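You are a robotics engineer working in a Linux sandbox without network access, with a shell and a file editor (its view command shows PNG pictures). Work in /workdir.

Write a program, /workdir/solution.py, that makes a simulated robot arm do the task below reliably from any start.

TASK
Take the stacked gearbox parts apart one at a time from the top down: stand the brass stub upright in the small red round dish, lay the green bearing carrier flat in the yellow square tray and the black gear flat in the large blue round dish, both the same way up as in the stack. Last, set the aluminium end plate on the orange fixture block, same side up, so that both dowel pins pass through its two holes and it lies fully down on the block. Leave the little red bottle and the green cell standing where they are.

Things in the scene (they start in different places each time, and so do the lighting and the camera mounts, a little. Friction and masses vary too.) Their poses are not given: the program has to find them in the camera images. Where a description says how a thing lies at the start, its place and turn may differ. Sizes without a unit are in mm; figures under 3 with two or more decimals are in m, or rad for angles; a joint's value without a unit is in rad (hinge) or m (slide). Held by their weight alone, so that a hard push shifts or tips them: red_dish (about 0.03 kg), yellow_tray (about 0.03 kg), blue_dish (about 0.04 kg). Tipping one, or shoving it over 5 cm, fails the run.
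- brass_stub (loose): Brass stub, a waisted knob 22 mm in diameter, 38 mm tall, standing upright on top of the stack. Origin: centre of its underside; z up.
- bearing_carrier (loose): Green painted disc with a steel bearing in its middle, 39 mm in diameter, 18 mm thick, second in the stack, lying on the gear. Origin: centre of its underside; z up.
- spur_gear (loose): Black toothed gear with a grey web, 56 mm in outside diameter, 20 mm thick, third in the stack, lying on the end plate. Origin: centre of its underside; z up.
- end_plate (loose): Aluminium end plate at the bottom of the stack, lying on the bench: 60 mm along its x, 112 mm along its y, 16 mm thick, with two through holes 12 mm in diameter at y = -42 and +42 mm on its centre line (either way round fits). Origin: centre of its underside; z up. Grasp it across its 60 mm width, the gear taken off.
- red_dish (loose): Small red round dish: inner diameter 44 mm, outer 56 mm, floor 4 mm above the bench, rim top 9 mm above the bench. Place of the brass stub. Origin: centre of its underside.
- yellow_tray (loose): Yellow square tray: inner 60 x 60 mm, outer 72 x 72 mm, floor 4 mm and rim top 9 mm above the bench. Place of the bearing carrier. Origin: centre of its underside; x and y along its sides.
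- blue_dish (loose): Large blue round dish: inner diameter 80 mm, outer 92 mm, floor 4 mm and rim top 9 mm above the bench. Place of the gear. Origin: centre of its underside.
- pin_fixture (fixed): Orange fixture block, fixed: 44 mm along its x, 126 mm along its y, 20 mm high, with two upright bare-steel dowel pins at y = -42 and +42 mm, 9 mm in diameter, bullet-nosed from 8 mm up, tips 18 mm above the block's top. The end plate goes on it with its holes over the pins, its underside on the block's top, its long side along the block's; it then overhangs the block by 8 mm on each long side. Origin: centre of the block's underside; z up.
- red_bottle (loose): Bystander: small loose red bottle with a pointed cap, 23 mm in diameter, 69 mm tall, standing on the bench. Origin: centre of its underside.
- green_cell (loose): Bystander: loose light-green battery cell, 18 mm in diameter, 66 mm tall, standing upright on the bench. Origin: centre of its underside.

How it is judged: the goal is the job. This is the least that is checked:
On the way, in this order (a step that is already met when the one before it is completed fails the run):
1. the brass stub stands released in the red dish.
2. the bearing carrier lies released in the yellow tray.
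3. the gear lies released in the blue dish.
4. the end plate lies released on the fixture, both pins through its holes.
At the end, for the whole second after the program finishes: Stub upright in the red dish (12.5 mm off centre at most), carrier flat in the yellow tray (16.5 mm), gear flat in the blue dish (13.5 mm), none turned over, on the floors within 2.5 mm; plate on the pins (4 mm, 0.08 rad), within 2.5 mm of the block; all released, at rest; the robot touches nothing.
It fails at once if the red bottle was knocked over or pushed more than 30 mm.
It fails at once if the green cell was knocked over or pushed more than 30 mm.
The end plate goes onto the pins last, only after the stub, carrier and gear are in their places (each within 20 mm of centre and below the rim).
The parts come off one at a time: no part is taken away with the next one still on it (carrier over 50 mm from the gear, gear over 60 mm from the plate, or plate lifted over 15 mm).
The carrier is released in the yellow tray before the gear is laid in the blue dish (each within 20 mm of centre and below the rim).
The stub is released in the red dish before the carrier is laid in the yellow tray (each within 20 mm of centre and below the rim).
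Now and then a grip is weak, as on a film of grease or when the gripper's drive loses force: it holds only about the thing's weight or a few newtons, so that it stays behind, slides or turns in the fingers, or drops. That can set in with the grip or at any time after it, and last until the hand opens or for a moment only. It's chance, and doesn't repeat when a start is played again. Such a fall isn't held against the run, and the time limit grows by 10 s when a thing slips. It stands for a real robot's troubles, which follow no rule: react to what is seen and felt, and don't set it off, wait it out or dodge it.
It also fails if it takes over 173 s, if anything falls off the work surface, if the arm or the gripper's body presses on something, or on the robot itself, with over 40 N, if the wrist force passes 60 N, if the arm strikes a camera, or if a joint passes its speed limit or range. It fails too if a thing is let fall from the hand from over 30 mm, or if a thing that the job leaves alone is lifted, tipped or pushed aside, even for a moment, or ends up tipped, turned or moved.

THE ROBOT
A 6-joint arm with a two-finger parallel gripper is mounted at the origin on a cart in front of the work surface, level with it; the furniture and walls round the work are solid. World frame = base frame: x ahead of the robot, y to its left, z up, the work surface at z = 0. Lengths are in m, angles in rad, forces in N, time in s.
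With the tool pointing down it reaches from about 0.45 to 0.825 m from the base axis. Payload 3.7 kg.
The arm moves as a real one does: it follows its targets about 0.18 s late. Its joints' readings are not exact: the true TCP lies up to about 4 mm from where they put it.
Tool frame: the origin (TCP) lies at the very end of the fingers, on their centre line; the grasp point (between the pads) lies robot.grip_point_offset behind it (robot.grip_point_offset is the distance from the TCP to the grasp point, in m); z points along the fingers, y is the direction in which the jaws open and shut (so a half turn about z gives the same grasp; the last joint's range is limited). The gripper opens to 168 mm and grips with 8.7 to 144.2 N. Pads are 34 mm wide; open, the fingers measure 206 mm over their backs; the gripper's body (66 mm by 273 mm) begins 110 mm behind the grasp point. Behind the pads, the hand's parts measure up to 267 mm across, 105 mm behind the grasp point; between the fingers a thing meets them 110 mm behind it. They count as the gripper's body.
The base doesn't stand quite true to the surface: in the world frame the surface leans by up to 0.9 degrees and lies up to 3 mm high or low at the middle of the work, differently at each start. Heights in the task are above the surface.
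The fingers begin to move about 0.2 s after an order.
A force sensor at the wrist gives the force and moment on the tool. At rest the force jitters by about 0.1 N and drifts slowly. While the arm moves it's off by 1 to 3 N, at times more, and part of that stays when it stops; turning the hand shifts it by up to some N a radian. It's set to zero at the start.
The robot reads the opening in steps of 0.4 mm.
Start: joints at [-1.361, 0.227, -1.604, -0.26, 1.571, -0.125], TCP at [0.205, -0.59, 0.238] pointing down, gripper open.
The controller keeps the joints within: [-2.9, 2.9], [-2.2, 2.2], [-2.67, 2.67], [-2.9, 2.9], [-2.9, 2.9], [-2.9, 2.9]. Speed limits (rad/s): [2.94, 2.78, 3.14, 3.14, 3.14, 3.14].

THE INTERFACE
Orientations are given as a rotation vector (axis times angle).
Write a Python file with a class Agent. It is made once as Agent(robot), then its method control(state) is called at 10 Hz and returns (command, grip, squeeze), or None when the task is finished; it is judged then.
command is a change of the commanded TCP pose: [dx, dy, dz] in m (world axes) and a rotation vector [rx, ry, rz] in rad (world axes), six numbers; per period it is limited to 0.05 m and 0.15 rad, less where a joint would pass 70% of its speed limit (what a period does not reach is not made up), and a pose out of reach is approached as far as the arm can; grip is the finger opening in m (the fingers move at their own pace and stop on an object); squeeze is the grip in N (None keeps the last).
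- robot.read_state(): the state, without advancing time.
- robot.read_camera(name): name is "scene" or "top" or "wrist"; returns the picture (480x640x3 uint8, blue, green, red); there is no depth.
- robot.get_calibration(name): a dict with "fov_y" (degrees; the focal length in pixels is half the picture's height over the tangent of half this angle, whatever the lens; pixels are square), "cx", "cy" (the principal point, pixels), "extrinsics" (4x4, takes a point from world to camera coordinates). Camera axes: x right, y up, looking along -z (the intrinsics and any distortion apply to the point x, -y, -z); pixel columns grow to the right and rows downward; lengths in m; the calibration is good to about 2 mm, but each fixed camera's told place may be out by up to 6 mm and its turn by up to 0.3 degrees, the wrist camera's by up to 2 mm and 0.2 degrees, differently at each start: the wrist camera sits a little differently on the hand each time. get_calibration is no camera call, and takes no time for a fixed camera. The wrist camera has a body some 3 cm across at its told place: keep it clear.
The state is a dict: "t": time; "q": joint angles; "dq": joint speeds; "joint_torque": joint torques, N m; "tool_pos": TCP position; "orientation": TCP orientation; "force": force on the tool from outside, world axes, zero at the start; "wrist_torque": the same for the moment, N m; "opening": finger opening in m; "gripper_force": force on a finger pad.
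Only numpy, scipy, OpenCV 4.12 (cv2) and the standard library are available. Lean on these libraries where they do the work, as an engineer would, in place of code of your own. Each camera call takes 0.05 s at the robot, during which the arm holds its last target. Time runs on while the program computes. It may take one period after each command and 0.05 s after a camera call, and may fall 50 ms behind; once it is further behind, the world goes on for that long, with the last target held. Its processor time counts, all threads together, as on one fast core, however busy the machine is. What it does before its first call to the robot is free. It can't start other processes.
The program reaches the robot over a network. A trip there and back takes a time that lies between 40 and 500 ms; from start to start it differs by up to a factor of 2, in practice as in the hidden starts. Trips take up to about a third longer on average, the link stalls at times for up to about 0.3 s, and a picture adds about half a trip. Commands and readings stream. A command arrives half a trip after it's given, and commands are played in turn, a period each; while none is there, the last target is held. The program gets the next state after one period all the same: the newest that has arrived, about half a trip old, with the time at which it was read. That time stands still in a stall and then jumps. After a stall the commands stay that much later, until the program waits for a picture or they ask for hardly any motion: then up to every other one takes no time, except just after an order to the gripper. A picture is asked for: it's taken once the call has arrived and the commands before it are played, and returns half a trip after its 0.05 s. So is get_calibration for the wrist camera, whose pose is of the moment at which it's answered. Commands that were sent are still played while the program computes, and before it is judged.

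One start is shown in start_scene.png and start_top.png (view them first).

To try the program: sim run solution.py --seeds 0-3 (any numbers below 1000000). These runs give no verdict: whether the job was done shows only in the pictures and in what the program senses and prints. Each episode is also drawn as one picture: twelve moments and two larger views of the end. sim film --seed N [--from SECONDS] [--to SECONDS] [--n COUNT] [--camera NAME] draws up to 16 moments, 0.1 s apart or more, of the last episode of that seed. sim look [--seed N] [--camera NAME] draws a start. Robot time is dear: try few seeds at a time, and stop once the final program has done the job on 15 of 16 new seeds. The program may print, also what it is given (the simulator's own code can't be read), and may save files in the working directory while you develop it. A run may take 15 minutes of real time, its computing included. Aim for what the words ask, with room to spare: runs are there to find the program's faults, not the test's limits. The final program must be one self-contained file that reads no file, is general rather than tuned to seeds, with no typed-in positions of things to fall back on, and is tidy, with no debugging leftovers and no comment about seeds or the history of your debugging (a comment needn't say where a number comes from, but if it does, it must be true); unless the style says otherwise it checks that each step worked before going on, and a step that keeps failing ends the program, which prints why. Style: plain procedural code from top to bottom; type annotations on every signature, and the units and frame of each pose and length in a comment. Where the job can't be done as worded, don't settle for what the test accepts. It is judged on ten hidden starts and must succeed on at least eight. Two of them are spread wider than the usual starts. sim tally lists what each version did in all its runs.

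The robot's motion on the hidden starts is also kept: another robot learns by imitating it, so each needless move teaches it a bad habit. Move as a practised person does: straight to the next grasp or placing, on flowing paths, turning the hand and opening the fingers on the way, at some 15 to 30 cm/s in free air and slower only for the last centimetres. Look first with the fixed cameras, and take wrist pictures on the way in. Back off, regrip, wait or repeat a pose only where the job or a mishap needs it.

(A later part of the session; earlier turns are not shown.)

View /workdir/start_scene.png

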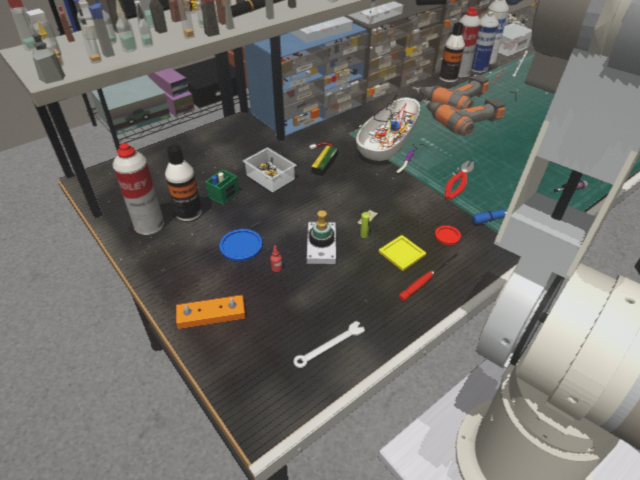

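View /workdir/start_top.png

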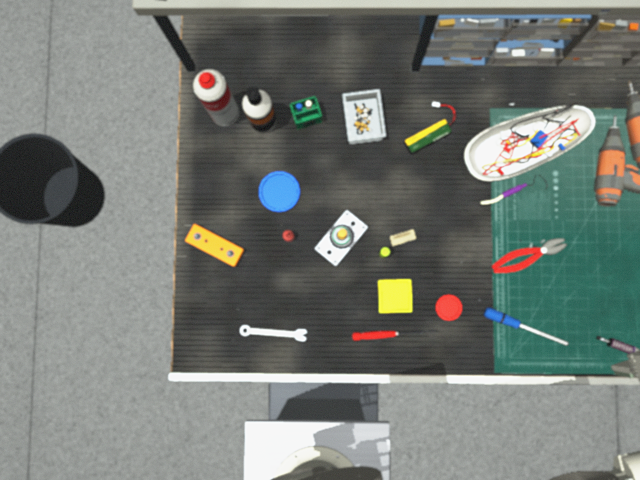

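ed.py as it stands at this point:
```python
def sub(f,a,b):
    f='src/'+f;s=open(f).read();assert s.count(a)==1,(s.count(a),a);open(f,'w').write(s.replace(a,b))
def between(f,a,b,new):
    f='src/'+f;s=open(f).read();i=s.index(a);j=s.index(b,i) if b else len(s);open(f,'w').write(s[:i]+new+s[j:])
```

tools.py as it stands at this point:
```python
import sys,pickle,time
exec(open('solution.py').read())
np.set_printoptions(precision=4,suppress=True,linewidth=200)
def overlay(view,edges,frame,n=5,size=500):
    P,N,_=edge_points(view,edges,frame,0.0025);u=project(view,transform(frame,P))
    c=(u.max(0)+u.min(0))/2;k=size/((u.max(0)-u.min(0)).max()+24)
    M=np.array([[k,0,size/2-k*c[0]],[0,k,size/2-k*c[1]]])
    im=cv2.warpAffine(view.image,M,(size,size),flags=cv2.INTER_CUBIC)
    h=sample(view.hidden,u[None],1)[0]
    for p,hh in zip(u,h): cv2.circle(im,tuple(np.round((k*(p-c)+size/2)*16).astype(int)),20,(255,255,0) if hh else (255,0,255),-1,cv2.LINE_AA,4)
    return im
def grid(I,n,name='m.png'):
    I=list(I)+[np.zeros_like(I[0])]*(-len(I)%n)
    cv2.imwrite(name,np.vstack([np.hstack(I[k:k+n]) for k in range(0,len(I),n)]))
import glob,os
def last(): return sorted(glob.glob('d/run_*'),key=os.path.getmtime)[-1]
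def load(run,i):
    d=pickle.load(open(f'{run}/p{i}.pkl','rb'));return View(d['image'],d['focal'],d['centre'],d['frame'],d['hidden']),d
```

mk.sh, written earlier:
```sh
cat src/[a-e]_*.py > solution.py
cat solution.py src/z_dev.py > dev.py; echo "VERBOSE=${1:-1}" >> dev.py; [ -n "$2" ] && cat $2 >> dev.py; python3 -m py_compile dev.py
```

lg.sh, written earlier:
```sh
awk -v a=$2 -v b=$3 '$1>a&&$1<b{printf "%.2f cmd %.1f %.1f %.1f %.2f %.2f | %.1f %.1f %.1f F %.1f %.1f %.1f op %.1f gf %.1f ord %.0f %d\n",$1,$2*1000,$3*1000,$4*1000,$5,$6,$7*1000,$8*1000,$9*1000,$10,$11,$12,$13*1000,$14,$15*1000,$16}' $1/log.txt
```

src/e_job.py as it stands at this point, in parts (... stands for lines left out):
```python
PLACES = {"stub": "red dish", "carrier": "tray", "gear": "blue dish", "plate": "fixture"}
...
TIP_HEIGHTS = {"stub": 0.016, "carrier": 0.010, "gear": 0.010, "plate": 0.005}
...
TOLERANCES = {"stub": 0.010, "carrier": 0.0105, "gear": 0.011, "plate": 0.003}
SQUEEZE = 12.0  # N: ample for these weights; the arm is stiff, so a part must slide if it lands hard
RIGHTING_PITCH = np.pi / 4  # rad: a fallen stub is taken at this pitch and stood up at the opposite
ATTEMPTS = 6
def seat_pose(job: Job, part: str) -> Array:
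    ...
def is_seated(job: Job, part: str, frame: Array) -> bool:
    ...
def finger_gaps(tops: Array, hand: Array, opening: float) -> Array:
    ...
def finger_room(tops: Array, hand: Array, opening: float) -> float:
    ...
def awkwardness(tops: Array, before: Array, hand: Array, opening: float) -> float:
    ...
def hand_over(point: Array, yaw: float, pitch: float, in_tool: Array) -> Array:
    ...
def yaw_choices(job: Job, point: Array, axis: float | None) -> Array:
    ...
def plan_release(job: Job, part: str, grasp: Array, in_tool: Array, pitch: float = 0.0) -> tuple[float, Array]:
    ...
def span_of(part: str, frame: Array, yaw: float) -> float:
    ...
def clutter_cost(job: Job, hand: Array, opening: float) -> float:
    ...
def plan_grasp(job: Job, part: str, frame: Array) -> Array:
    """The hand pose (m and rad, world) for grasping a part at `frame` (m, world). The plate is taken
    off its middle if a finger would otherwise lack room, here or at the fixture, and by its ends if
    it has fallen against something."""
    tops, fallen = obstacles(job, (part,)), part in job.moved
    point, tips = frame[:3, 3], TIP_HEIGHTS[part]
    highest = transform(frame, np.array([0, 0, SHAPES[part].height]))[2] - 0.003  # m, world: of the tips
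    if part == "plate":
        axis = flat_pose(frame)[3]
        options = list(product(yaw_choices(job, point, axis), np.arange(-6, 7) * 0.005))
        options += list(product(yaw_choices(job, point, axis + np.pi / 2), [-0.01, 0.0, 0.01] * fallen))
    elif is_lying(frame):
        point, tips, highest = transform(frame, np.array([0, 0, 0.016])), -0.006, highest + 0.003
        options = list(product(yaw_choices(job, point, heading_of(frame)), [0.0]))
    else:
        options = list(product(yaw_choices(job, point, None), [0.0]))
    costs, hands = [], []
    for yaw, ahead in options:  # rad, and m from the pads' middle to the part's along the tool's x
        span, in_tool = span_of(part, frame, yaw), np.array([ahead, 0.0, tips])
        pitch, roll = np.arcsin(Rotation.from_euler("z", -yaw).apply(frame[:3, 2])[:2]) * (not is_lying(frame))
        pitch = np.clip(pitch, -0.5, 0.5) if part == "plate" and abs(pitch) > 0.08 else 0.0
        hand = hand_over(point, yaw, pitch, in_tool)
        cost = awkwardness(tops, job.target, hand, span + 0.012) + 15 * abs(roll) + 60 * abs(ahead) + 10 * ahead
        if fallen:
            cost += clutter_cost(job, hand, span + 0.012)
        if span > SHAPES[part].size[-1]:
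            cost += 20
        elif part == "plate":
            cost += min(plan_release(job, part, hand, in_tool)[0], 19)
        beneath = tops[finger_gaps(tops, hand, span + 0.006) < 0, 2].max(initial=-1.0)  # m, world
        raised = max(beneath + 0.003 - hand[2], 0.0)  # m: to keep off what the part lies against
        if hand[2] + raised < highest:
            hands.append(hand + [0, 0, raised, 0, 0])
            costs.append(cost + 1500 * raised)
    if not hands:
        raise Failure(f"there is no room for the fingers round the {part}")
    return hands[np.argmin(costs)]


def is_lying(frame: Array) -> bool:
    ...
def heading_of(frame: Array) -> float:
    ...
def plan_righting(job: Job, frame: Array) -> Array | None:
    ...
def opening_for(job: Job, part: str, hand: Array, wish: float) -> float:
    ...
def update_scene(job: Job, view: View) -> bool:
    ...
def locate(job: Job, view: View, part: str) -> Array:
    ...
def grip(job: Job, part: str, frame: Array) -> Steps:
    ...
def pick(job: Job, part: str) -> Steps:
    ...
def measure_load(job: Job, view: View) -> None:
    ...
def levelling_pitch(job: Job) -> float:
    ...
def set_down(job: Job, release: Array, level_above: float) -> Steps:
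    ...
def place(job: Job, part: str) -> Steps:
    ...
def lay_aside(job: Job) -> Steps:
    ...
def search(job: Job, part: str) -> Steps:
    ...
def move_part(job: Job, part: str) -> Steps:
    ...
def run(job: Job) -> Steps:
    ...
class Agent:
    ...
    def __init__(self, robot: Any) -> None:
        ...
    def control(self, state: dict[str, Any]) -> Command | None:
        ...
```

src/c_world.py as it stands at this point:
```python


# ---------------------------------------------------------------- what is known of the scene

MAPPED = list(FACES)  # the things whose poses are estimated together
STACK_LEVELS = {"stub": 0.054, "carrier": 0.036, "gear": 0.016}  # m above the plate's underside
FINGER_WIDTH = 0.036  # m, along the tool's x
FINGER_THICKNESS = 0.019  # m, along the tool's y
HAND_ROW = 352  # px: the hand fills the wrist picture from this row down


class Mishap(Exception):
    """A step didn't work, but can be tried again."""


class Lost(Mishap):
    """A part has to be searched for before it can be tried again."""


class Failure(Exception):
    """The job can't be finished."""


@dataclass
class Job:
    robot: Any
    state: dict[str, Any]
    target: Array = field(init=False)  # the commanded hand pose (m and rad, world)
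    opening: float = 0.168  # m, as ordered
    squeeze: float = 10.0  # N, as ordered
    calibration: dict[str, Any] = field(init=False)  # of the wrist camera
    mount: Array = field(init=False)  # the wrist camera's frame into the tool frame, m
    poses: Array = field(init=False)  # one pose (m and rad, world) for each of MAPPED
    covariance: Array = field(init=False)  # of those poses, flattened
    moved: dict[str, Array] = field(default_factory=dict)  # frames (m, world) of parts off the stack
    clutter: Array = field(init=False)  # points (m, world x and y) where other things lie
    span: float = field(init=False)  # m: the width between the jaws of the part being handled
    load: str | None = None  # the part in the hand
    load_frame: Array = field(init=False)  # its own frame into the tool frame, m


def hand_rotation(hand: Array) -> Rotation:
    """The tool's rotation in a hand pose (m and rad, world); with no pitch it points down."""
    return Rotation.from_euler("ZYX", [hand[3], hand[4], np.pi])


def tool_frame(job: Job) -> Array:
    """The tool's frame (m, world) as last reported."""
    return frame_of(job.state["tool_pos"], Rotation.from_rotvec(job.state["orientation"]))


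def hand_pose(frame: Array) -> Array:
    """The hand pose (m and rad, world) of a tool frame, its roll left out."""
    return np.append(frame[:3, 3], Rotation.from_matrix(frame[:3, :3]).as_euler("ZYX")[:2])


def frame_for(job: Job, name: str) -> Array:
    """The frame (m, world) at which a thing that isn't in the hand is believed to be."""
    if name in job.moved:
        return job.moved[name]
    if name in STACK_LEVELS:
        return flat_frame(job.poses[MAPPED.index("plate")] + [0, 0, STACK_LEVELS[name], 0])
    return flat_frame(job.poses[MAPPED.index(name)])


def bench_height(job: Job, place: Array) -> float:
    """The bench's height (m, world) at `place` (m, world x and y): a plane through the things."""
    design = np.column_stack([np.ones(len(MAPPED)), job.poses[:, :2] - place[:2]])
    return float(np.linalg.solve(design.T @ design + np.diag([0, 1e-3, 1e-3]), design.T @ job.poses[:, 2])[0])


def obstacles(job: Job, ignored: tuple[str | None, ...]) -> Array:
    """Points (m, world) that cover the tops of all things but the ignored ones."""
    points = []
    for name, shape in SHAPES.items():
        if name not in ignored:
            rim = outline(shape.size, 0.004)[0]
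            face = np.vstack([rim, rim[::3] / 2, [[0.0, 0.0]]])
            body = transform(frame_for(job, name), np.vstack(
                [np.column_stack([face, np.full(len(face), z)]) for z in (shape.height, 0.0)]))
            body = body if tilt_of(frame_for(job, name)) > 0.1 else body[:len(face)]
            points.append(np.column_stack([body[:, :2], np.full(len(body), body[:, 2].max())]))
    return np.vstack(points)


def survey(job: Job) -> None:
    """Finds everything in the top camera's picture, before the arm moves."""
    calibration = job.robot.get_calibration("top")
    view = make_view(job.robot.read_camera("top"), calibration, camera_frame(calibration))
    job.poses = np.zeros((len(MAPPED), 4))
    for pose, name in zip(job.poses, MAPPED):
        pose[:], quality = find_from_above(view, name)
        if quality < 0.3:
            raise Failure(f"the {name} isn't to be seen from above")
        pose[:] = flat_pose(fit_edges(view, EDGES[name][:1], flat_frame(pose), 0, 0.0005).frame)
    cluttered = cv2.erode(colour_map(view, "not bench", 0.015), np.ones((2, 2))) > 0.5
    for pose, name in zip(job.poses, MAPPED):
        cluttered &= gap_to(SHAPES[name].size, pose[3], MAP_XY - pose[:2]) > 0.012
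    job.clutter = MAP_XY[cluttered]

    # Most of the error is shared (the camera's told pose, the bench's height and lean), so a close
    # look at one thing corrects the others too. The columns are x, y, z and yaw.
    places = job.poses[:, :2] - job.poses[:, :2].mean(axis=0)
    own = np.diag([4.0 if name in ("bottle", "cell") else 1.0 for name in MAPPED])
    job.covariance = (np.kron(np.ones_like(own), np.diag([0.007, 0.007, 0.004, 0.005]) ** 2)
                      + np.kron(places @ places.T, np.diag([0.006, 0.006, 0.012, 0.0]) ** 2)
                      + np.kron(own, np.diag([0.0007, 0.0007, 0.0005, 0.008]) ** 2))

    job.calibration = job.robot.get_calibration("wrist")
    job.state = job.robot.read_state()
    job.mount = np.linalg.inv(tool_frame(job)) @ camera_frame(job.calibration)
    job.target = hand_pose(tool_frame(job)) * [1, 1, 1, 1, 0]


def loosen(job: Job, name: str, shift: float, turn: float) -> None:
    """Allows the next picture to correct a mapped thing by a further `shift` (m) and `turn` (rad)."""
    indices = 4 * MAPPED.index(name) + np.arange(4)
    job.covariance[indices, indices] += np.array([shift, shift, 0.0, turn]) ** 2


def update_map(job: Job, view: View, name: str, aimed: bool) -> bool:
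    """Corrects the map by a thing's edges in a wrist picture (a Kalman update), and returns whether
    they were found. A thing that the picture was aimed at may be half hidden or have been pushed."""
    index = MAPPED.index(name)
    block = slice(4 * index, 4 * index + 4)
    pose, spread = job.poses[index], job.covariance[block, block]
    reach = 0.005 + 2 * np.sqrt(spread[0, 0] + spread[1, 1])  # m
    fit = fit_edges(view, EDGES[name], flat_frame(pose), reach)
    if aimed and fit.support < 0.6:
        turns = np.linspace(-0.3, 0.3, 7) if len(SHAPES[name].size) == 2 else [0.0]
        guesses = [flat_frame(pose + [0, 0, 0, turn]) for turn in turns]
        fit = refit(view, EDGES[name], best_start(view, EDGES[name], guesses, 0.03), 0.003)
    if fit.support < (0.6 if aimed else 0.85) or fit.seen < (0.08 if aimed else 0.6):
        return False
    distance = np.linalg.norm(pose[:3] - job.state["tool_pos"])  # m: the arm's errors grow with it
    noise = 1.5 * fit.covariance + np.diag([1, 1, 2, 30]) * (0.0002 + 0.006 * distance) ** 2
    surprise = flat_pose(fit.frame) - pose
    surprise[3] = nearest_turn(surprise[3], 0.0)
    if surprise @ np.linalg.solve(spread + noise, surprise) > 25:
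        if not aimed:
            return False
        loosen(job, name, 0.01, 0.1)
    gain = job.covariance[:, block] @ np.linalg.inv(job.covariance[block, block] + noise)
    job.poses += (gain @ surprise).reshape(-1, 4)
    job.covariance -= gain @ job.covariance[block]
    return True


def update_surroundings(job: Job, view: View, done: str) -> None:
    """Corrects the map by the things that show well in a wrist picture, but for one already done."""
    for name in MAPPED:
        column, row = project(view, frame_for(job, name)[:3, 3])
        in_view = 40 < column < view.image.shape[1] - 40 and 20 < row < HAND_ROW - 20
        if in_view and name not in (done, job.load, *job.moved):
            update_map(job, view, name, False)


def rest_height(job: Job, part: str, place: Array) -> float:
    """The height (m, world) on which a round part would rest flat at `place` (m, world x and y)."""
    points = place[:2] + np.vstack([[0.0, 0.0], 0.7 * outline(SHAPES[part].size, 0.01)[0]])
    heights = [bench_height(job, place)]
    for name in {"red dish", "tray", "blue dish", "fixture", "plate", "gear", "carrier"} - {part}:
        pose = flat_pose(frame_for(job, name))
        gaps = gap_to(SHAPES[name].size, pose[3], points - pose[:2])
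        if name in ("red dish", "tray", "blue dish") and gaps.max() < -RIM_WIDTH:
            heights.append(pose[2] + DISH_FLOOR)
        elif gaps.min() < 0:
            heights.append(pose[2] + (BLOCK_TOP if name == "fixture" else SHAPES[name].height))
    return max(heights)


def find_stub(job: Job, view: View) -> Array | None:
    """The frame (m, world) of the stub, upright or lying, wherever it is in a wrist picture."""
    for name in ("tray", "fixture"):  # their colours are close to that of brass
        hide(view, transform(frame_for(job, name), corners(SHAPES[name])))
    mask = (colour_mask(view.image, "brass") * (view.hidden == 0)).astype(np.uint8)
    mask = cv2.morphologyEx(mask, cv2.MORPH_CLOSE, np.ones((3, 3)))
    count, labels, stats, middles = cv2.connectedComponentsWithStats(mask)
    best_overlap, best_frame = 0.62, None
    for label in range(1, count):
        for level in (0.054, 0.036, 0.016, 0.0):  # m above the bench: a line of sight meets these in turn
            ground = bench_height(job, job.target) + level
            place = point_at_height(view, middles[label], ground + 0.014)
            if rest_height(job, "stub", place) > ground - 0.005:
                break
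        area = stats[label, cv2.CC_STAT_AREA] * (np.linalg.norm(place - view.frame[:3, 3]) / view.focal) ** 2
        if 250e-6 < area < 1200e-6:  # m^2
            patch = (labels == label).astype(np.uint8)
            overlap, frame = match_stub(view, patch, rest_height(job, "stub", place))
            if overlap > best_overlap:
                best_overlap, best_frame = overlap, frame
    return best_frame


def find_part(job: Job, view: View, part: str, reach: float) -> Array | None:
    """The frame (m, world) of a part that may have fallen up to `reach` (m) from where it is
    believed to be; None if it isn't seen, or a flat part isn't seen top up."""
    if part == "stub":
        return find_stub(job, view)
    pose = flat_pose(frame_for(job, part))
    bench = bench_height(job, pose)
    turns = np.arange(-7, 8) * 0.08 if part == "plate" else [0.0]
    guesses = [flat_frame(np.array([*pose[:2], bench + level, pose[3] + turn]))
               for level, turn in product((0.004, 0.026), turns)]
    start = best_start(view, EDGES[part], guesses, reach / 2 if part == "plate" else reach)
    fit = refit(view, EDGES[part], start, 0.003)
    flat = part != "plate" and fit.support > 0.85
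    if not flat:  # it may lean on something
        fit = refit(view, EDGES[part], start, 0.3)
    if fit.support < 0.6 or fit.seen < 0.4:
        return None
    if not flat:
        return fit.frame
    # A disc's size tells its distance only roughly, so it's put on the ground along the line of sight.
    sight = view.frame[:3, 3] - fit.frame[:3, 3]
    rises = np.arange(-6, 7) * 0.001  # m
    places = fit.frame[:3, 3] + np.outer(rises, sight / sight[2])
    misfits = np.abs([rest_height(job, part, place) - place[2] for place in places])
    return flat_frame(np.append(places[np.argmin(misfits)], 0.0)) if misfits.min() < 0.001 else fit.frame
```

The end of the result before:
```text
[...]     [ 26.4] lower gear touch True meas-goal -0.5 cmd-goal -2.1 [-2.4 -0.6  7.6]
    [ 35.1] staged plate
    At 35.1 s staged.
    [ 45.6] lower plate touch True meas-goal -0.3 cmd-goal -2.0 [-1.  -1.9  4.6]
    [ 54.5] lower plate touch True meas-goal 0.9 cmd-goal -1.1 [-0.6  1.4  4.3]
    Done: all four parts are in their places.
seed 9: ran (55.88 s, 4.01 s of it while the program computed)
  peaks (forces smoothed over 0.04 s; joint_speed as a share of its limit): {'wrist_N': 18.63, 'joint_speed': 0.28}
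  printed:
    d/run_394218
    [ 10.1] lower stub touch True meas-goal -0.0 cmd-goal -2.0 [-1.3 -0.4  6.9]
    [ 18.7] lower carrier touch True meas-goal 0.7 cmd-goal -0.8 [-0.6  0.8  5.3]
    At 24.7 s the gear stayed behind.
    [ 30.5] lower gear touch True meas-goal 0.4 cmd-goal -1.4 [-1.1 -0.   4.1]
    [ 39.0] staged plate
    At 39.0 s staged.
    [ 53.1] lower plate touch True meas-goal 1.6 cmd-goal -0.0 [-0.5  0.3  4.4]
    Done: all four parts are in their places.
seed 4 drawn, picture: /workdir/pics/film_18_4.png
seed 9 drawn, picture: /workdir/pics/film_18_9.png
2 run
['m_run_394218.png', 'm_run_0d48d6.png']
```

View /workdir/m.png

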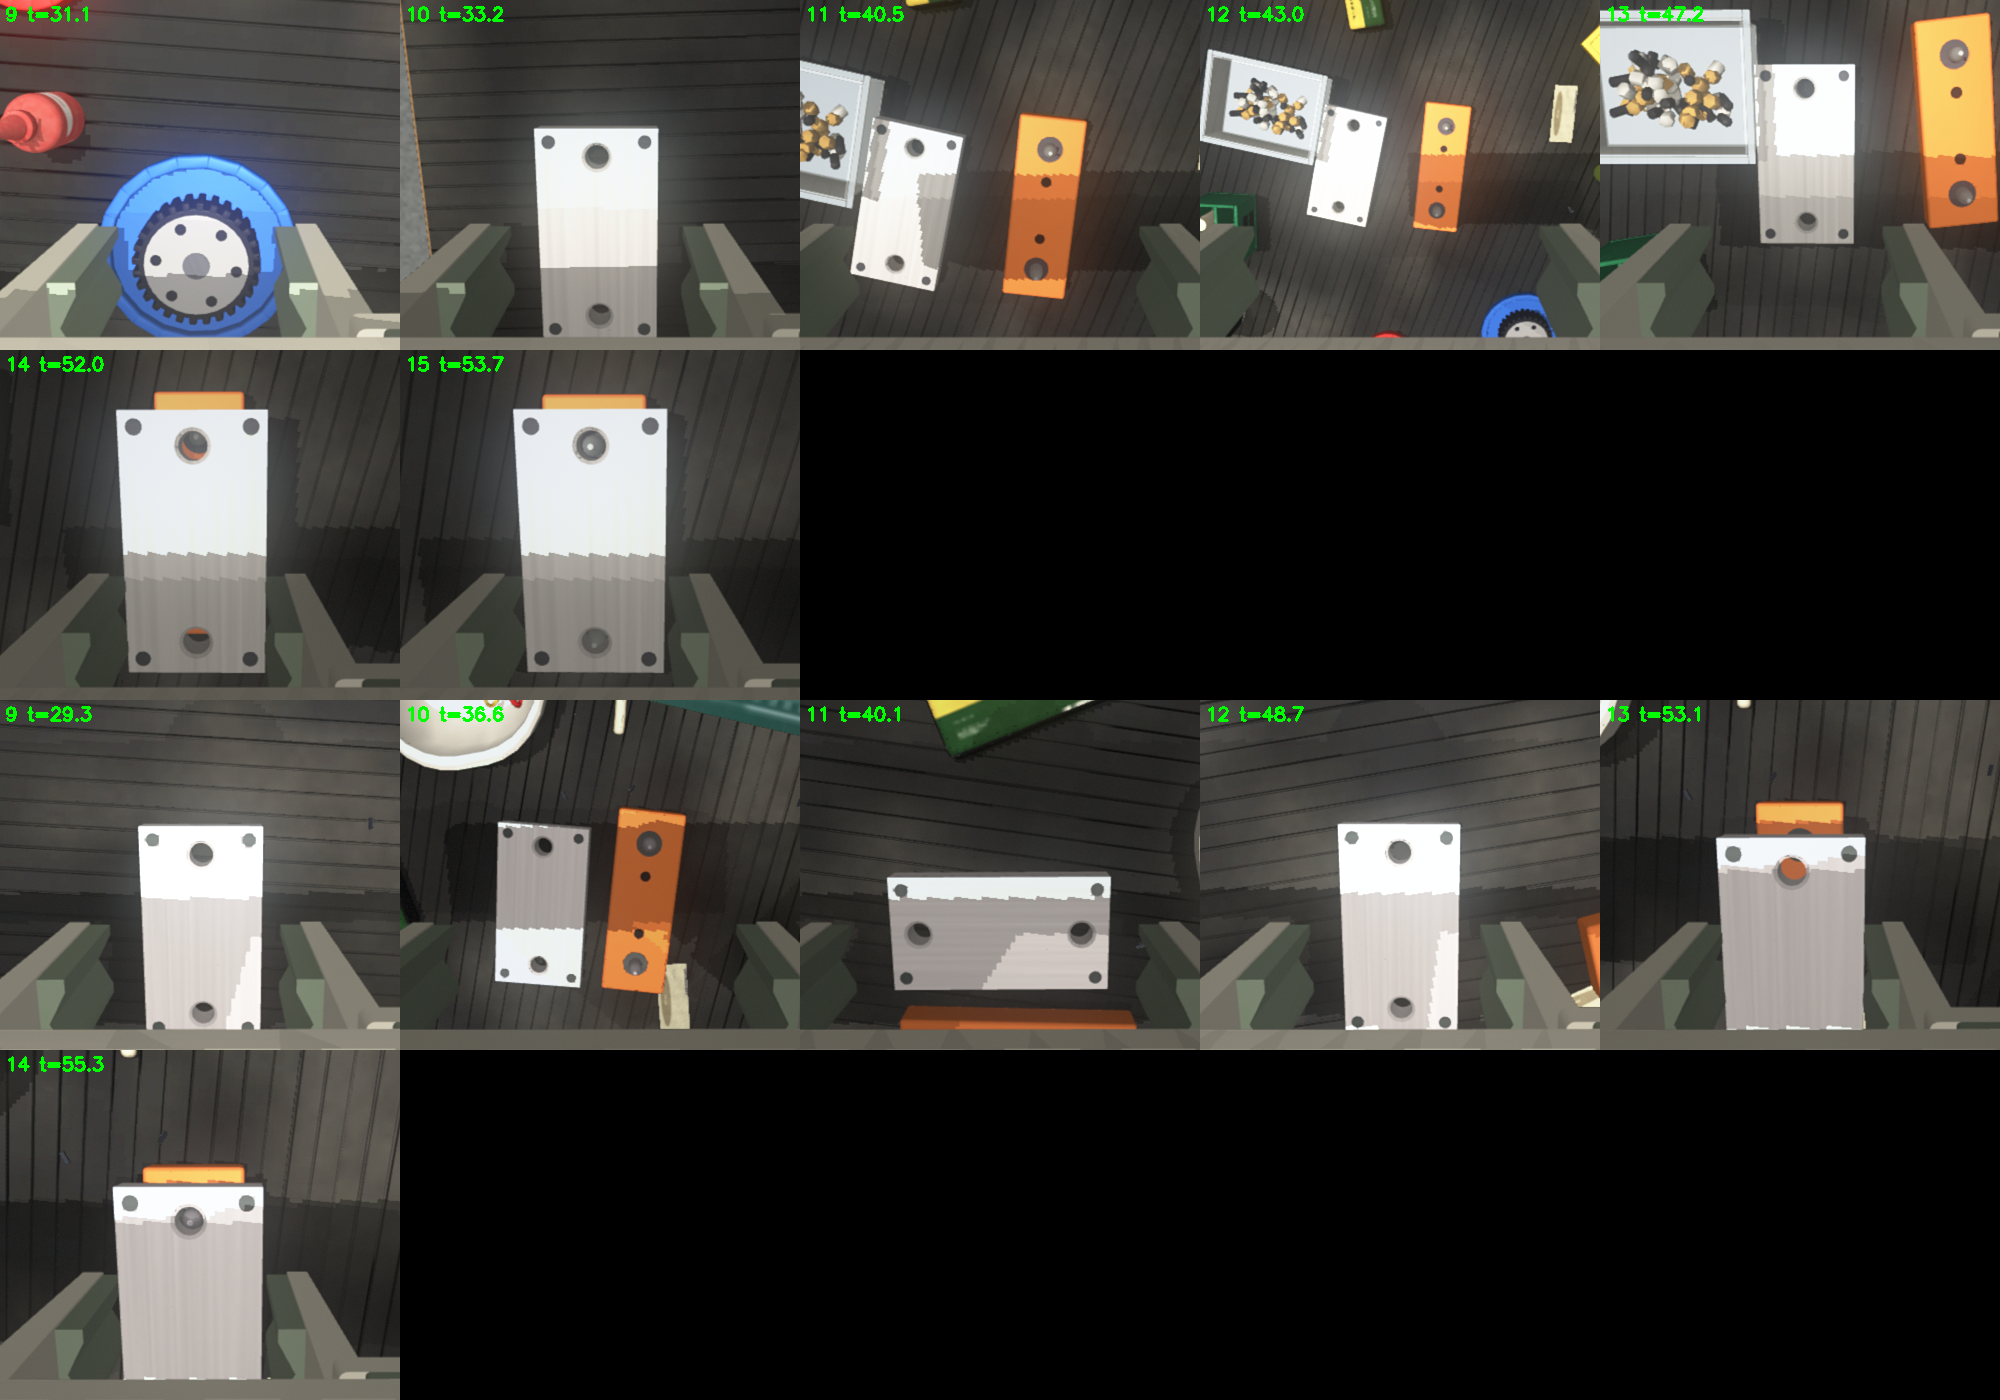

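```bash
cd /workdir; python3 - <<'E'
from ed import *
sub('e_job.py','min(plan_release(job, part, hand, in_tool)[0], 19)','plan_release(job, part, hand, in_tool)[0]')
sub('c_world.py','reach / 2 if part == "plate" else reach','min(reach, 0.11) if part == "plate" else reach')
E
sh mk.sh 0; sim run dev.py --seeds 100-107 | grep -v drawn
```

```text
seed 100: ran (41.24 s, 0.55 s of it while the program computed)
  peaks (forces smoothed over 0.04 s; joint_speed as a share of its limit): {'wrist_N': 28.58, 'joint_speed': 0.28}
  printed:
    d/run_3c8a3e
    [  9.8] lower stub touch True meas-goal 0.2 cmd-goal -1.5 [-1.1  0.8  4.7]
    [ 18.1] lower carrier touch True meas-goal 1.0 cmd-goal -0.5 [-1.2  0.1  4.7]
    At 23.1 s the gear stayed behind.
    [ 29.3] lower gear touch True meas-goal 0.4 cmd-goal -1.6 [-0.9  0.7  4.2]
    [ 38.2] lower plate touch True meas-goal 3.0 cmd-goal 0.0 [-4.4 -0.6 20. ]
    Done: all four parts are in their places.
seed 101: ran (44.55 s, 0.28 s of it while the program computed)
  peaks (forces smoothed over 0.04 s; joint_speed as a share of its limit): {'wrist_N': 23.94, 'joint_speed': 0.32}
  printed:
    d/run_dbc524
    [ 10.8] lower stub touch True meas-goal -0.9 cmd-goal -2.9 [-1.1  0.3  4.8]
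    [ 18.7] lower carrier touch True meas-goal 3.0 cmd-goal 0.0 [-1.4  0.4  8.7]
    At 24.2 s the gear stayed behind.
    [ 31.7] lower gear touch True meas-goal -1.9 cmd-goal -3.5 [-0.9  1.1  5.6]
    [ 41.3] lower plate touch True meas-goal 0.3 cmd-goal -1.7 [-0.5  0.3  6.2]
    Done: all four parts are in their places.
seed 102: ran (38.64 s, 0.31 s of it while the program computed)
  peaks (forces smoothed over 0.04 s; joint_speed as a share of its limit): {'wrist_N': 22.65, 'joint_speed': 0.42}
  printed:
    d/run_24aa5c
    [  9.7] lower stub touch True meas-goal 0.6 cmd-goal -0.9 [-2.3  0.   9. ]
    [ 18.2] lower carrier touch True meas-goal -0.0 cmd-goal -1.9 [-2.2 -0.4  9.2]
    [ 26.6] lower gear touch True meas-goal -1.0 cmd-goal -3.0 [-1.3  1.2  7.7]
    [ 35.6] lower plate touch True meas-goal 0.5 cmd-goal -1.5 [-1.9 -0.2  9.3]
    Done: all four parts are in their places.
seed 103: ran (36.63 s, 0.28 s of it while the program computed)
  peaks (forces smoothed over 0.04 s; joint_speed as a share of its limit): {'wrist_N': 18.89, 'joint_speed': 0.28}
  printed:
    d/run_2cea4f
    [  9.0] lower stub touch True meas-goal 1.7 cmd-goal -0.0 [-2.7 -0.5 12. ]
    [ 16.3] lower carrier touch True meas-goal 1.1 cmd-goal -0.7 [-0.8  0.9  6.6]
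    [ 25.3] lower gear touch False meas-goal -2.8 cmd-goal -4.0 [-0.2  0.6  2.6]
    [ 33.8] lower plate touch True meas-goal 2.0 cmd-goal 0.0 [-2.3  1.6 12. ]
    Done: all four parts are in their places.
seed 104: ran (35.52 s, 0.44 s of it while the program computed)
  peaks (forces smoothed over 0.04 s; joint_speed as a share of its limit): {'wrist_N': 19.23, 'joint_speed': 0.27}
  printed:
    d/run_9c6941
    [  9.5] lower stub touch True meas-goal -0.3 cmd-goal -2.2 [-1.3  0.8  7.5]
    [ 16.7] lower carrier touch True meas-goal 0.2 cmd-goal -1.7 [-1.2 -0.5  6.2]
    [ 24.8] lower gear touch True meas-goal -0.6 cmd-goal -2.4 [-0.8  1.1  5.5]
    [ 32.7] lower plate touch True meas-goal 1.6 cmd-goal -0.2 [-1.4  0.6  8. ]
    Done: all four parts are in their places.
seed 105: ran (39.76 s, 0.28 s of it while the program computed)
  peaks (forces smoothed over 0.04 s; joint_speed as a share of its limit): {'wrist_N': 18.72, 'joint_speed': 0.24}
  printed:
    d/run_528dae
    [ 10.4] lower stub touch True meas-goal 0.7 cmd-goal -0.8 [-2.   0.7  8.4]
    [ 18.6] lower carrier touch True meas-goal 0.9 cmd-goal -0.9 [-1.5  0.6  9.2]
    [ 27.6] lower gear touch True meas-goal 0.3 cmd-goal -1.7 [-1.7  0.6  8.4]
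    [ 36.8] lower plate touch True meas-goal 2.2 cmd-goal 0.0 [-2.3  1.9 14.1]
    Done: all four parts are in their places.
seed 106: ran (36.78 s, 0.44 s of it while the program computed)
  peaks (forces smoothed over 0.04 s; joint_speed as a share of its limit): {'wrist_N': 26.23, 'joint_speed': 0.43}
  printed:
    d/run_126293
    [  9.2] lower stub touch True meas-goal 0.2 cmd-goal -1.8 [-2.1  0.1  6.8]
    [ 17.2] lower carrier touch True meas-goal -0.7 cmd-goal -2.1 [-2.1  1.   8.9]
    [ 24.8] lower gear touch True meas-goal -0.9 cmd-goal -2.7 [-2.   0.8  8.8]
    [ 34.0] lower plate touch True meas-goal 2.4 cmd-goal 0.0 [-3.1  2.3 17. ]
    Done: all four parts are in their places.
seed 107: ran (35.59 s, 0.58 s of it while the program computed)
  peaks (forces smoothed over 0.04 s; joint_speed as a share of its limit): {'wrist_N': 22.08, 'joint_speed': 0.27}
  printed:
    d/run_bf300f
    [  8.9] lower stub touch True meas-goal -0.1 cmd-goal -2.1 [-1.4  0.4  5.3]
    [ 16.7] lower carrier touch True meas-goal -0.8 cmd-goal -2.6 [-1.8 -0.8  7.6]
    [ 24.8] lower gear touch True meas-goal -1.0 cmd-goal -2.9 [-3.  -0.5 11.2]
    [ 32.6] lower plate touch True meas-goal 1.7 cmd-goal 0.0 [-1.1  1.1  7.4]
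    Done: all four parts are in their places.
8 run
```

```bash
cd /workdir; sh lg.sh d/run_3c8a3e 21.8 23.4; echo; sh lg.sh d/run_dbc524 22.7 24.4; echo; sh lg.sh d/run_394218 23.4 25; sh lg.sh d/run_2cea4f 23.8 25.8; cat > t10.py <<'E'
from tools import *
np.set_printoptions(precision=1,suppress=True)
for r in '3c8a3e dbc524 24aa5c 2cea4f 9c6941 528dae 126293 bf300f'.split():
    run='d/run_'+r;R=pickle.load(open(run+'/rec.pkl','rb'));n=len(R['pics']);L=np.loadtxt(run+'/log.txt')
    print(r,[ (round(float(np.median(L[L[:,17]==k,12]))*1000,1)) for k in range(4)],end=' ')
    for j,nm,g,f,su,se in R['fits']:
        if j>=n-2 and nm in('plate','fixture'): print(nm,(flat_pose(f)-flat_pose(g))*1000,f'z{f[2,3]*1000:.1f} {su:.2f} {se:.2f}',end=' | ')
    print()
import matplotlib;matplotlib.use('Agg');import matplotlib.pyplot as plt
fig,A=plt.subplots(3,2,figsize=(20,11),gridspec_kw=dict(width_ratios=[3,1]))
for a,r in zip(A,['3c8a3e','24aa5c','528dae']):
    L=np.loadtxt(f'd/run_{r}/log.txt');ok=np.r_[True,np.diff(L[:,0])>.03];L=L[ok];t=L[:,0];a[0].plot(t,L[:,8],label='z');a[0].plot(t[1:],np.linalg.norm(np.diff(L[:,6:9],axis=0),axis=1)/np.diff(t),label='v');a[0].plot(t,L[:,12],label='open');a[0].plot(t,L[:,4]/10,label='yaw/10');a[0].grid();a[0].legend();a[1].plot(-L[:,7],L[:,6],'.-');a[1].axis('equal')
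plt.tight_layout();plt.savefig('m.png')
E
python3 t10.py
```

```text
21.85 cmd 501.8 -278.2 25.4 -0.51 0.00 | 501.2 -278.3 26.3 F 0.4 1.0 -0.7 op 72.2 gf 0.0 ord 0 12
21.98 cmd 501.8 -278.2 25.4 -0.51 0.00 | 501.8 -278.7 25.3 F 0.6 0.4 0.4 op 72.2 gf 0.0 ord 0 12
22.07 cmd 501.8 -278.2 25.4 -0.51 0.00 | 502.2 -278.9 25.6 F 0.8 0.5 0.5 op 64.7 gf 0.0 ord 0 12
22.18 cmd 501.8 -278.2 28.2 -0.51 0.00 | 502.3 -279.0 25.7 F 0.9 0.7 0.8 op 55.4 gf 12.0 ord 0 12
22.28 cmd 501.8 -278.2 35.8 -0.51 0.00 | 502.4 -279.0 25.7 F -0.4 1.3 4.5 op 55.4 gf 12.0 ord 0 12
22.38 cmd 504.1 -277.6 43.9 -0.50 0.00 | 502.3 -279.0 25.5 F 0.7 0.0 0.9 op 55.7 gf 3.7 ord 0 12
22.46 cmd 513.3 -275.2 47.5 -0.49 0.00 | 502.1 -278.8 25.2 F 0.7 0.3 0.3 op 55.7 gf 2.7 ord 0 12
22.58 cmd 531.5 -270.1 47.8 -0.47 0.00 | 501.3 -278.2 25.1 F 0.7 0.4 -0.4 op 55.7 gf 2.7 ord 0 12
22.67 cmd 555.9 -262.0 47.8 -0.44 0.00 | 500.3 -277.5 27.5 F -0.2 0.3 -0.5 op 55.7 gf 2.7 ord 0 12
22.77 cmd 573.0 -256.3 47.8 -0.42 0.00 | 501.8 -277.8 35.1 F -1.1 0.1 0.2 op 47.9 gf 0.0 ord 0 12
22.88 cmd 582.7 -253.1 47.8 -0.40 0.00 | 509.6 -278.0 45.2 F -1.2 -0.0 1.5 op 12.0 gf 0.0 ord 0 12
22.98 cmd 586.4 -251.9 47.8 -0.40 0.00 | 521.2 -275.6 49.2 F -1.7 0.0 1.2 op 1.9 gf 0.0 ord 0 12
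23.07 cmd 584.2 -252.6 50.2 -0.40 0.00 | 537.5 -270.6 50.0 F 0.2 0.5 0.9 op 0.4 gf 0.0 ord 72 12
23.17 cmd 575.2 -255.3 56.6 -0.41 0.00 | 554.5 -263.7 48.7 F 0.7 1.6 -0.8 op 0.4 gf 0.0 ord 72 12
23.27 cmd 557.4 -260.9 63.0 -0.43 0.00 | 570.3 -257.6 47.9 F 2.5 1.1 -0.2 op 0.4 gf 0.0 ord 72 12
23.37 cmd 534.8 -268.0 65.4 -0.46 0.00 | 579.5 -254.2 47.6 F 2.4 0.1 0.4 op 0.4 gf 0.0 ord 72 12

22.71 cmd 653.1 -76.4 25.4 -0.12 0.00 | 652.7 -76.4 32.7 F -1.4 -1.2 -0.1 op 72.2 gf 0.0 ord 0 12
22.80 cmd 653.1 -76.4 25.4 -0.12 0.00 | 652.5 -76.5 27.8 F -0.5 -1.6 -0.8 op 72.2 gf 0.0 ord 0 12
22.90 cmd 653.1 -76.4 25.4 -0.12 0.00 | 652.7 -76.6 25.7 F -0.8 -1.0 -0.4 op 72.2 gf 0.0 ord 0 12
23.00 cmd 653.1 -76.4 25.4 -0.12 0.00 | 653.3 -76.8 25.9 F -0.7 -1.1 0.5 op 71.1 gf 0.0 ord 0 12
23.06 cmd 653.1 -76.4 25.4 -0.12 0.00 | 653.5 -76.9 26.1 F -1.1 -0.6 0.2 op 64.7 gf 0.0 ord 0 12
23.21 cmd 653.1 -76.4 28.2 -0.12 0.00 | 653.6 -76.9 26.1 F -1.0 -0.6 0.1 op 55.4 gf 12.0 ord 0 12
23.30 cmd 653.1 -76.4 35.9 -0.12 0.00 | 653.6 -76.9 26.1 F -2.0 -0.6 2.2 op 55.4 gf 12.0 ord 0 12
23.38 cmd 651.9 -74.4 44.3 -0.12 0.00 | 653.5 -76.9 25.9 F -1.1 -1.1 -0.0 op 55.7 gf 2.5 ord 0 12
23.48 cmd 646.8 -66.6 48.2 -0.10 0.00 | 653.4 -76.9 25.6 F -1.2 -1.0 0.1 op 55.7 gf 2.2 ord 0 12
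23.58 cmd 636.6 -51.0 48.7 -0.08 0.00 | 653.3 -76.9 25.5 F -1.0 -1.3 0.0 op 55.7 gf 2.2 ord 0 12
23.70 cmd 622.6 -29.4 48.7 -0.04 0.00 | 652.3 -76.6 25.8 F -0.4 -1.0 -0.7 op 55.7 gf 2.2 ord 0 12
23.80 cmd 607.3 -6.0 48.7 -0.00 0.00 | 651.3 -76.4 30.0 F -2.0 -1.6 -1.4 op 55.7 gf 2.2 ord 0 12
23.92 cmd 596.6 10.4 48.7 0.02 0.00 | 651.9 -75.7 40.6 F -0.2 -1.6 0.3 op 32.2 gf 0.0 ord 0 12
23.98 cmd 590.5 19.8 48.7 0.04 0.00 | 650.8 -72.7 45.9 F -0.3 -2.4 2.6 op 11.6 gf 0.0 ord 0 12
24.11 cmd 588.2 23.3 48.7 0.04 0.00 | 640.6 -57.9 48.5 F -0.0 -2.3 1.3 op 0.8 gf 0.0 ord 0 12
24.22 cmd 589.4 21.4 51.0 0.04 0.00 | 627.5 -37.7 48.6 F -1.6 -0.9 0.5 op 0.4 gf 0.0 ord 72 12
24.31 cmd 594.5 13.6 57.1 0.03 0.00 | 615.2 -18.2 49.0 F -2.8 -1.9 0.7 op 0.4 gf 0.0 ord 72 12

23.47 cmd 416.1 233.4 25.5 0.50 0.00 | 415.6 233.1 25.4 F -0.9 1.2 -0.9 op 72.2 gf 0.0 ord 0 12
23.55 cmd 416.1 233.4 25.5 0.50 0.00 | 416.1 233.3 25.6 F -0.6 1.2 0.0 op 70.3 gf 0.0 ord 0 12
23.65 cmd 416.1 233.4 25.5 0.50 0.00 | 416.6 233.4 25.9 F -0.8 0.3 0.1 op 57.6 gf 0.9 ord 0 12
23.76 cmd 416.1 233.4 28.3 0.50 0.00 | 416.6 233.4 25.9 F -1.6 0.6 2.5 op 55.4 gf 12.0 ord 0 12
23.87 cmd 416.1 233.4 36.1 0.50 0.00 | 416.7 233.5 25.8 F -0.9 0.6 -0.3 op 55.4 gf 8.9 ord 0 12
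23.95 cmd 417.1 231.3 44.9 0.50 0.00 | 416.5 233.4 25.5 F -0.8 0.7 -0.3 op 55.7 gf 2.6 ord 0 12
24.06 cmd 421.0 222.8 49.2 0.48 0.00 | 415.9 233.2 25.2 F -0.5 1.0 -0.5 op 55.7 gf 2.4 ord 0 12
24.17 cmd 428.9 205.9 49.8 0.44 0.00 | 414.0 232.5 26.6 F -1.5 0.8 -2.1 op 55.7 gf 2.4 ord 0 12
24.26 cmd 439.8 182.7 49.8 0.39 0.00 | 414.2 232.4 32.7 F -1.3 1.9 -1.7 op 53.9 gf 0.0 ord 0 12
24.36 cmd 447.4 166.4 49.8 0.35 0.00 | 417.5 230.9 42.3 F -1.1 1.8 0.1 op 22.4 gf 0.0 ord 0 12
24.47 cmd 451.8 157.1 49.8 0.33 0.00 | 423.0 222.5 49.0 F -0.5 2.5 0.0 op 2.6 gf 0.0 ord 0 12
24.56 cmd 453.4 153.6 49.8 0.32 0.00 | 429.3 208.3 50.1 F -0.3 2.8 -1.5 op 0.4 gf 0.0 ord 0 12
24.66 cmd 452.4 155.8 52.0 0.33 0.00 | 437.8 188.7 49.9 F -1.0 -0.2 -0.8 op 0.4 gf 0.0 ord 72 12
24.76 cmd 448.4 164.2 57.6 0.35 0.00 | 445.7 171.7 50.3 F -0.1 -0.1 0.6 op 0.4 gf 0.0 ord 72 12
24.86 cmd 440.6 181.1 63.3 0.39 0.00 | 450.7 160.5 50.3 F 0.5 -0.3 -0.5 op 0.4 gf 0.0 ord 72 12
24.97 cmd 430.5 202.6 65.5 0.44 0.00 | 452.1 155.8 49.9 F -0.6 -0.1 -0.4 op 0.4 gf 0.0 ord 72 12
23.87 cmd 426.1 -51.9 9.7 -0.13 0.00 | 426.7 -52.2 11.7 F -0.6 0.8 -0.8 op 55.7 gf 12.0 ord 0 12
23.98 cmd 426.1 -51.9 8.9 -0.13 0.00 | 426.4 -52.1 10.8 F -0.8 0.9 -1.3 op 55.7 gf 12.0 ord 0 12
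24.08 cmd 426.1 -51.9 8.4 -0.13 0.00 | 426.3 -52.1 10.4 F -0.6 1.2 -1.0 op 55.7 gf 12.0 ord 0 12
24.18 cmd 426.1 -51.9 8.4 -0.13 0.00 | 426.3 -52.1 10.4 F -0.7 1.0 -1.1 op 55.7 gf 12.0 ord 0 12
24.27 cmd 426.1 -51.9 8.4 -0.13 0.00 | 426.4 -52.1 10.4 F -0.9 1.1 -1.1 op 55.7 gf 12.0 ord 0 12
24.38 cmd 426.1 -51.9 7.9 -0.13 0.00 | 426.5 -52.1 9.9 F -0.9 0.7 0.6 op 55.7 gf 12.0 ord 0 12
24.48 cmd 426.1 -51.9 7.3 -0.13 0.00 | 426.4 -52.1 9.3 F -0.5 0.5 0.7 op 55.7 gf 12.0 ord 0 12
24.58 cmd 426.1 -51.9 7.0 -0.13 0.00 | 426.2 -52.1 9.0 F -0.2 0.4 0.8 op 55.7 gf 12.0 ord 0 12
24.68 cmd 426.1 -51.9 6.9 -0.13 0.00 | 426.3 -52.1 8.9 F -0.7 0.5 1.0 op 55.7 gf 12.0 ord 0 12
24.77 cmd 426.1 -51.9 6.7 -0.13 0.00 | 426.3 -52.1 8.7 F -0.7 1.3 0.9 op 55.7 gf 12.0 ord 0 12
24.85 cmd 426.1 -51.9 6.2 -0.13 0.00 | 426.3 -52.1 8.2 F -0.4 1.0 1.3 op 55.7 gf 12.0 ord 0 12
24.96 cmd 426.1 -51.9 5.7 -0.13 0.00 | 426.1 -52.1 7.6 F -0.2 0.4 1.3 op 55.7 gf 12.0 ord 0 12
25.08 cmd 426.1 -51.9 5.7 -0.13 0.00 | 426.1 -52.1 7.3 F -0.8 0.4 1.2 op 55.7 gf 12.0 ord 0 12
25.18 cmd 426.1 -51.9 5.7 -0.13 0.00 | 426.2 -52.1 7.2 F -0.8 1.0 1.5 op 55.7 gf 12.0 ord 0 12
25.27 cmd 426.1 -51.9 5.7 -0.13 0.00 | 426.2 -52.1 6.9 F -0.5 1.5 1.5 op 55.7 gf 12.0 ord 70 12
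25.37 cmd 426.1 -51.9 5.7 -0.13 0.00 | 426.2 -52.1 6.5 F -0.0 0.9 1.3 op 55.7 gf 12.0 ord 70 12
25.48 cmd 426.1 -51.9 5.7 -0.13 0.00 | 426.1 -52.1 6.2 F -0.4 0.4 1.1 op 55.7 gf 12.0 ord 70 12
25.58 cmd 426.1 -51.9 5.7 -0.13 0.00 | 426.1 -52.1 6.2 F -0.5 0.5 0.5 op 55.7 gf 12.0 ord 70 12
25.68 cmd 426.1 -51.9 8.9 -0.13 0.00 | 426.1 -52.1 6.2 F -0.4 0.8 -0.2 op 58.3 gf 0.0 ord 70 12
3c8a3e [19.4, 38.2, 55.4, 59.8] plate [-0.1 -0.1 -0.1 -1.1] z53.1 0.82 0.34 | fixture [ 1.2  1.4 -1.3 -1.6] z-4.0 1.00 0.13 | plate [ 1.8 -0.3  2.8 -2.8] z18.9 0.79 0.32 | 
dbc524 [19.4, 37.8, 55.4, 59.8] plate [-0.7 -0.   1.   2.3] z110.8 0.86 0.35 | fixture [ 1.7  1.4 -1.8  0.6] z-1.5 1.00 0.19 | plate [ 1.1 -0.5 -0.1  1.3] z20.0 0.78 0.31 | 
24aa5c [19.8, 38.5, 55.7, 59.8] plate [-0.1 -0.2 -0.   0.1] z52.1 0.97 0.40 | fixture [-0.6 -0.1 -1.9  3.3] z-5.5 1.00 0.14 | plate [ 1.3 -0.3  0.2  0.3] z16.1 0.96 0.40 | 
2cea4f [19.1, 38.2, 55.7, 59.8] plate [-1.3 -0.3  0.3 -1.4] z51.4 0.85 0.35 | fixture [ 0.1  1.2 -1.7 -0.4] z-6.4 1.00 0.14 | plate [ 1.3 -0.9  1.  -0.2] z16.5 0.77 0.32 | 
9c6941 [19.4, 38.2, 55.4, 59.8] plate [-0.  -0.3 -0.5  0.8] z54.8 0.70 0.29 | fixture [  1.1   2.9  -3.  -10.3] z-3.1 1.00 0.13 | plate [ 1.4 -0.8  1.  -2.1] z19.3 0.74 0.30 | 
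528dae [19.1, 38.2, 55.4, 59.8] plate [-1.9 -1.1 -0.4  7.1] z57.9 0.79 0.33 | fixture [-1.8  2.5 -1.2  8.7] z1.0 1.00 0.13 | plate [ 1.3 -1.   1.  -3.9] z22.5 0.80 0.34 | 
126293 [19.4, 38.2, 55.7, 59.8] plate [-0.5 -0.2  2.2 -0.6] z55.2 0.97 0.40 | fixture [ 0.4  1.2 -2.2 -0.1] z-5.6 1.00 0.14 | plate [ 1.1 -1.2  1.   1. ] z17.1 0.92 0.38 | 
bf300f [19.4, 38.5, 55.7, 59.8] plate [-0.6 -0.7  0.2  2.5] z54.0 0.74 0.30 | fixture [-1.2  1.5  0.  -1.2] z-2.3 0.98 0.13 | plate [ 1.1 -0.9  1.5 -2. ] z19.1 0.77 0.32 | 
Traceback (most recent call last):
  File "/workdir/t10.py", line 9, in <module>
    import matplotlib;matplotlib.use('Agg');import matplotlib.pyplot as plt
    ^^^^^^^^^^^^^^^^^
ModuleNotFoundError: No module named 'matplotlib'
```

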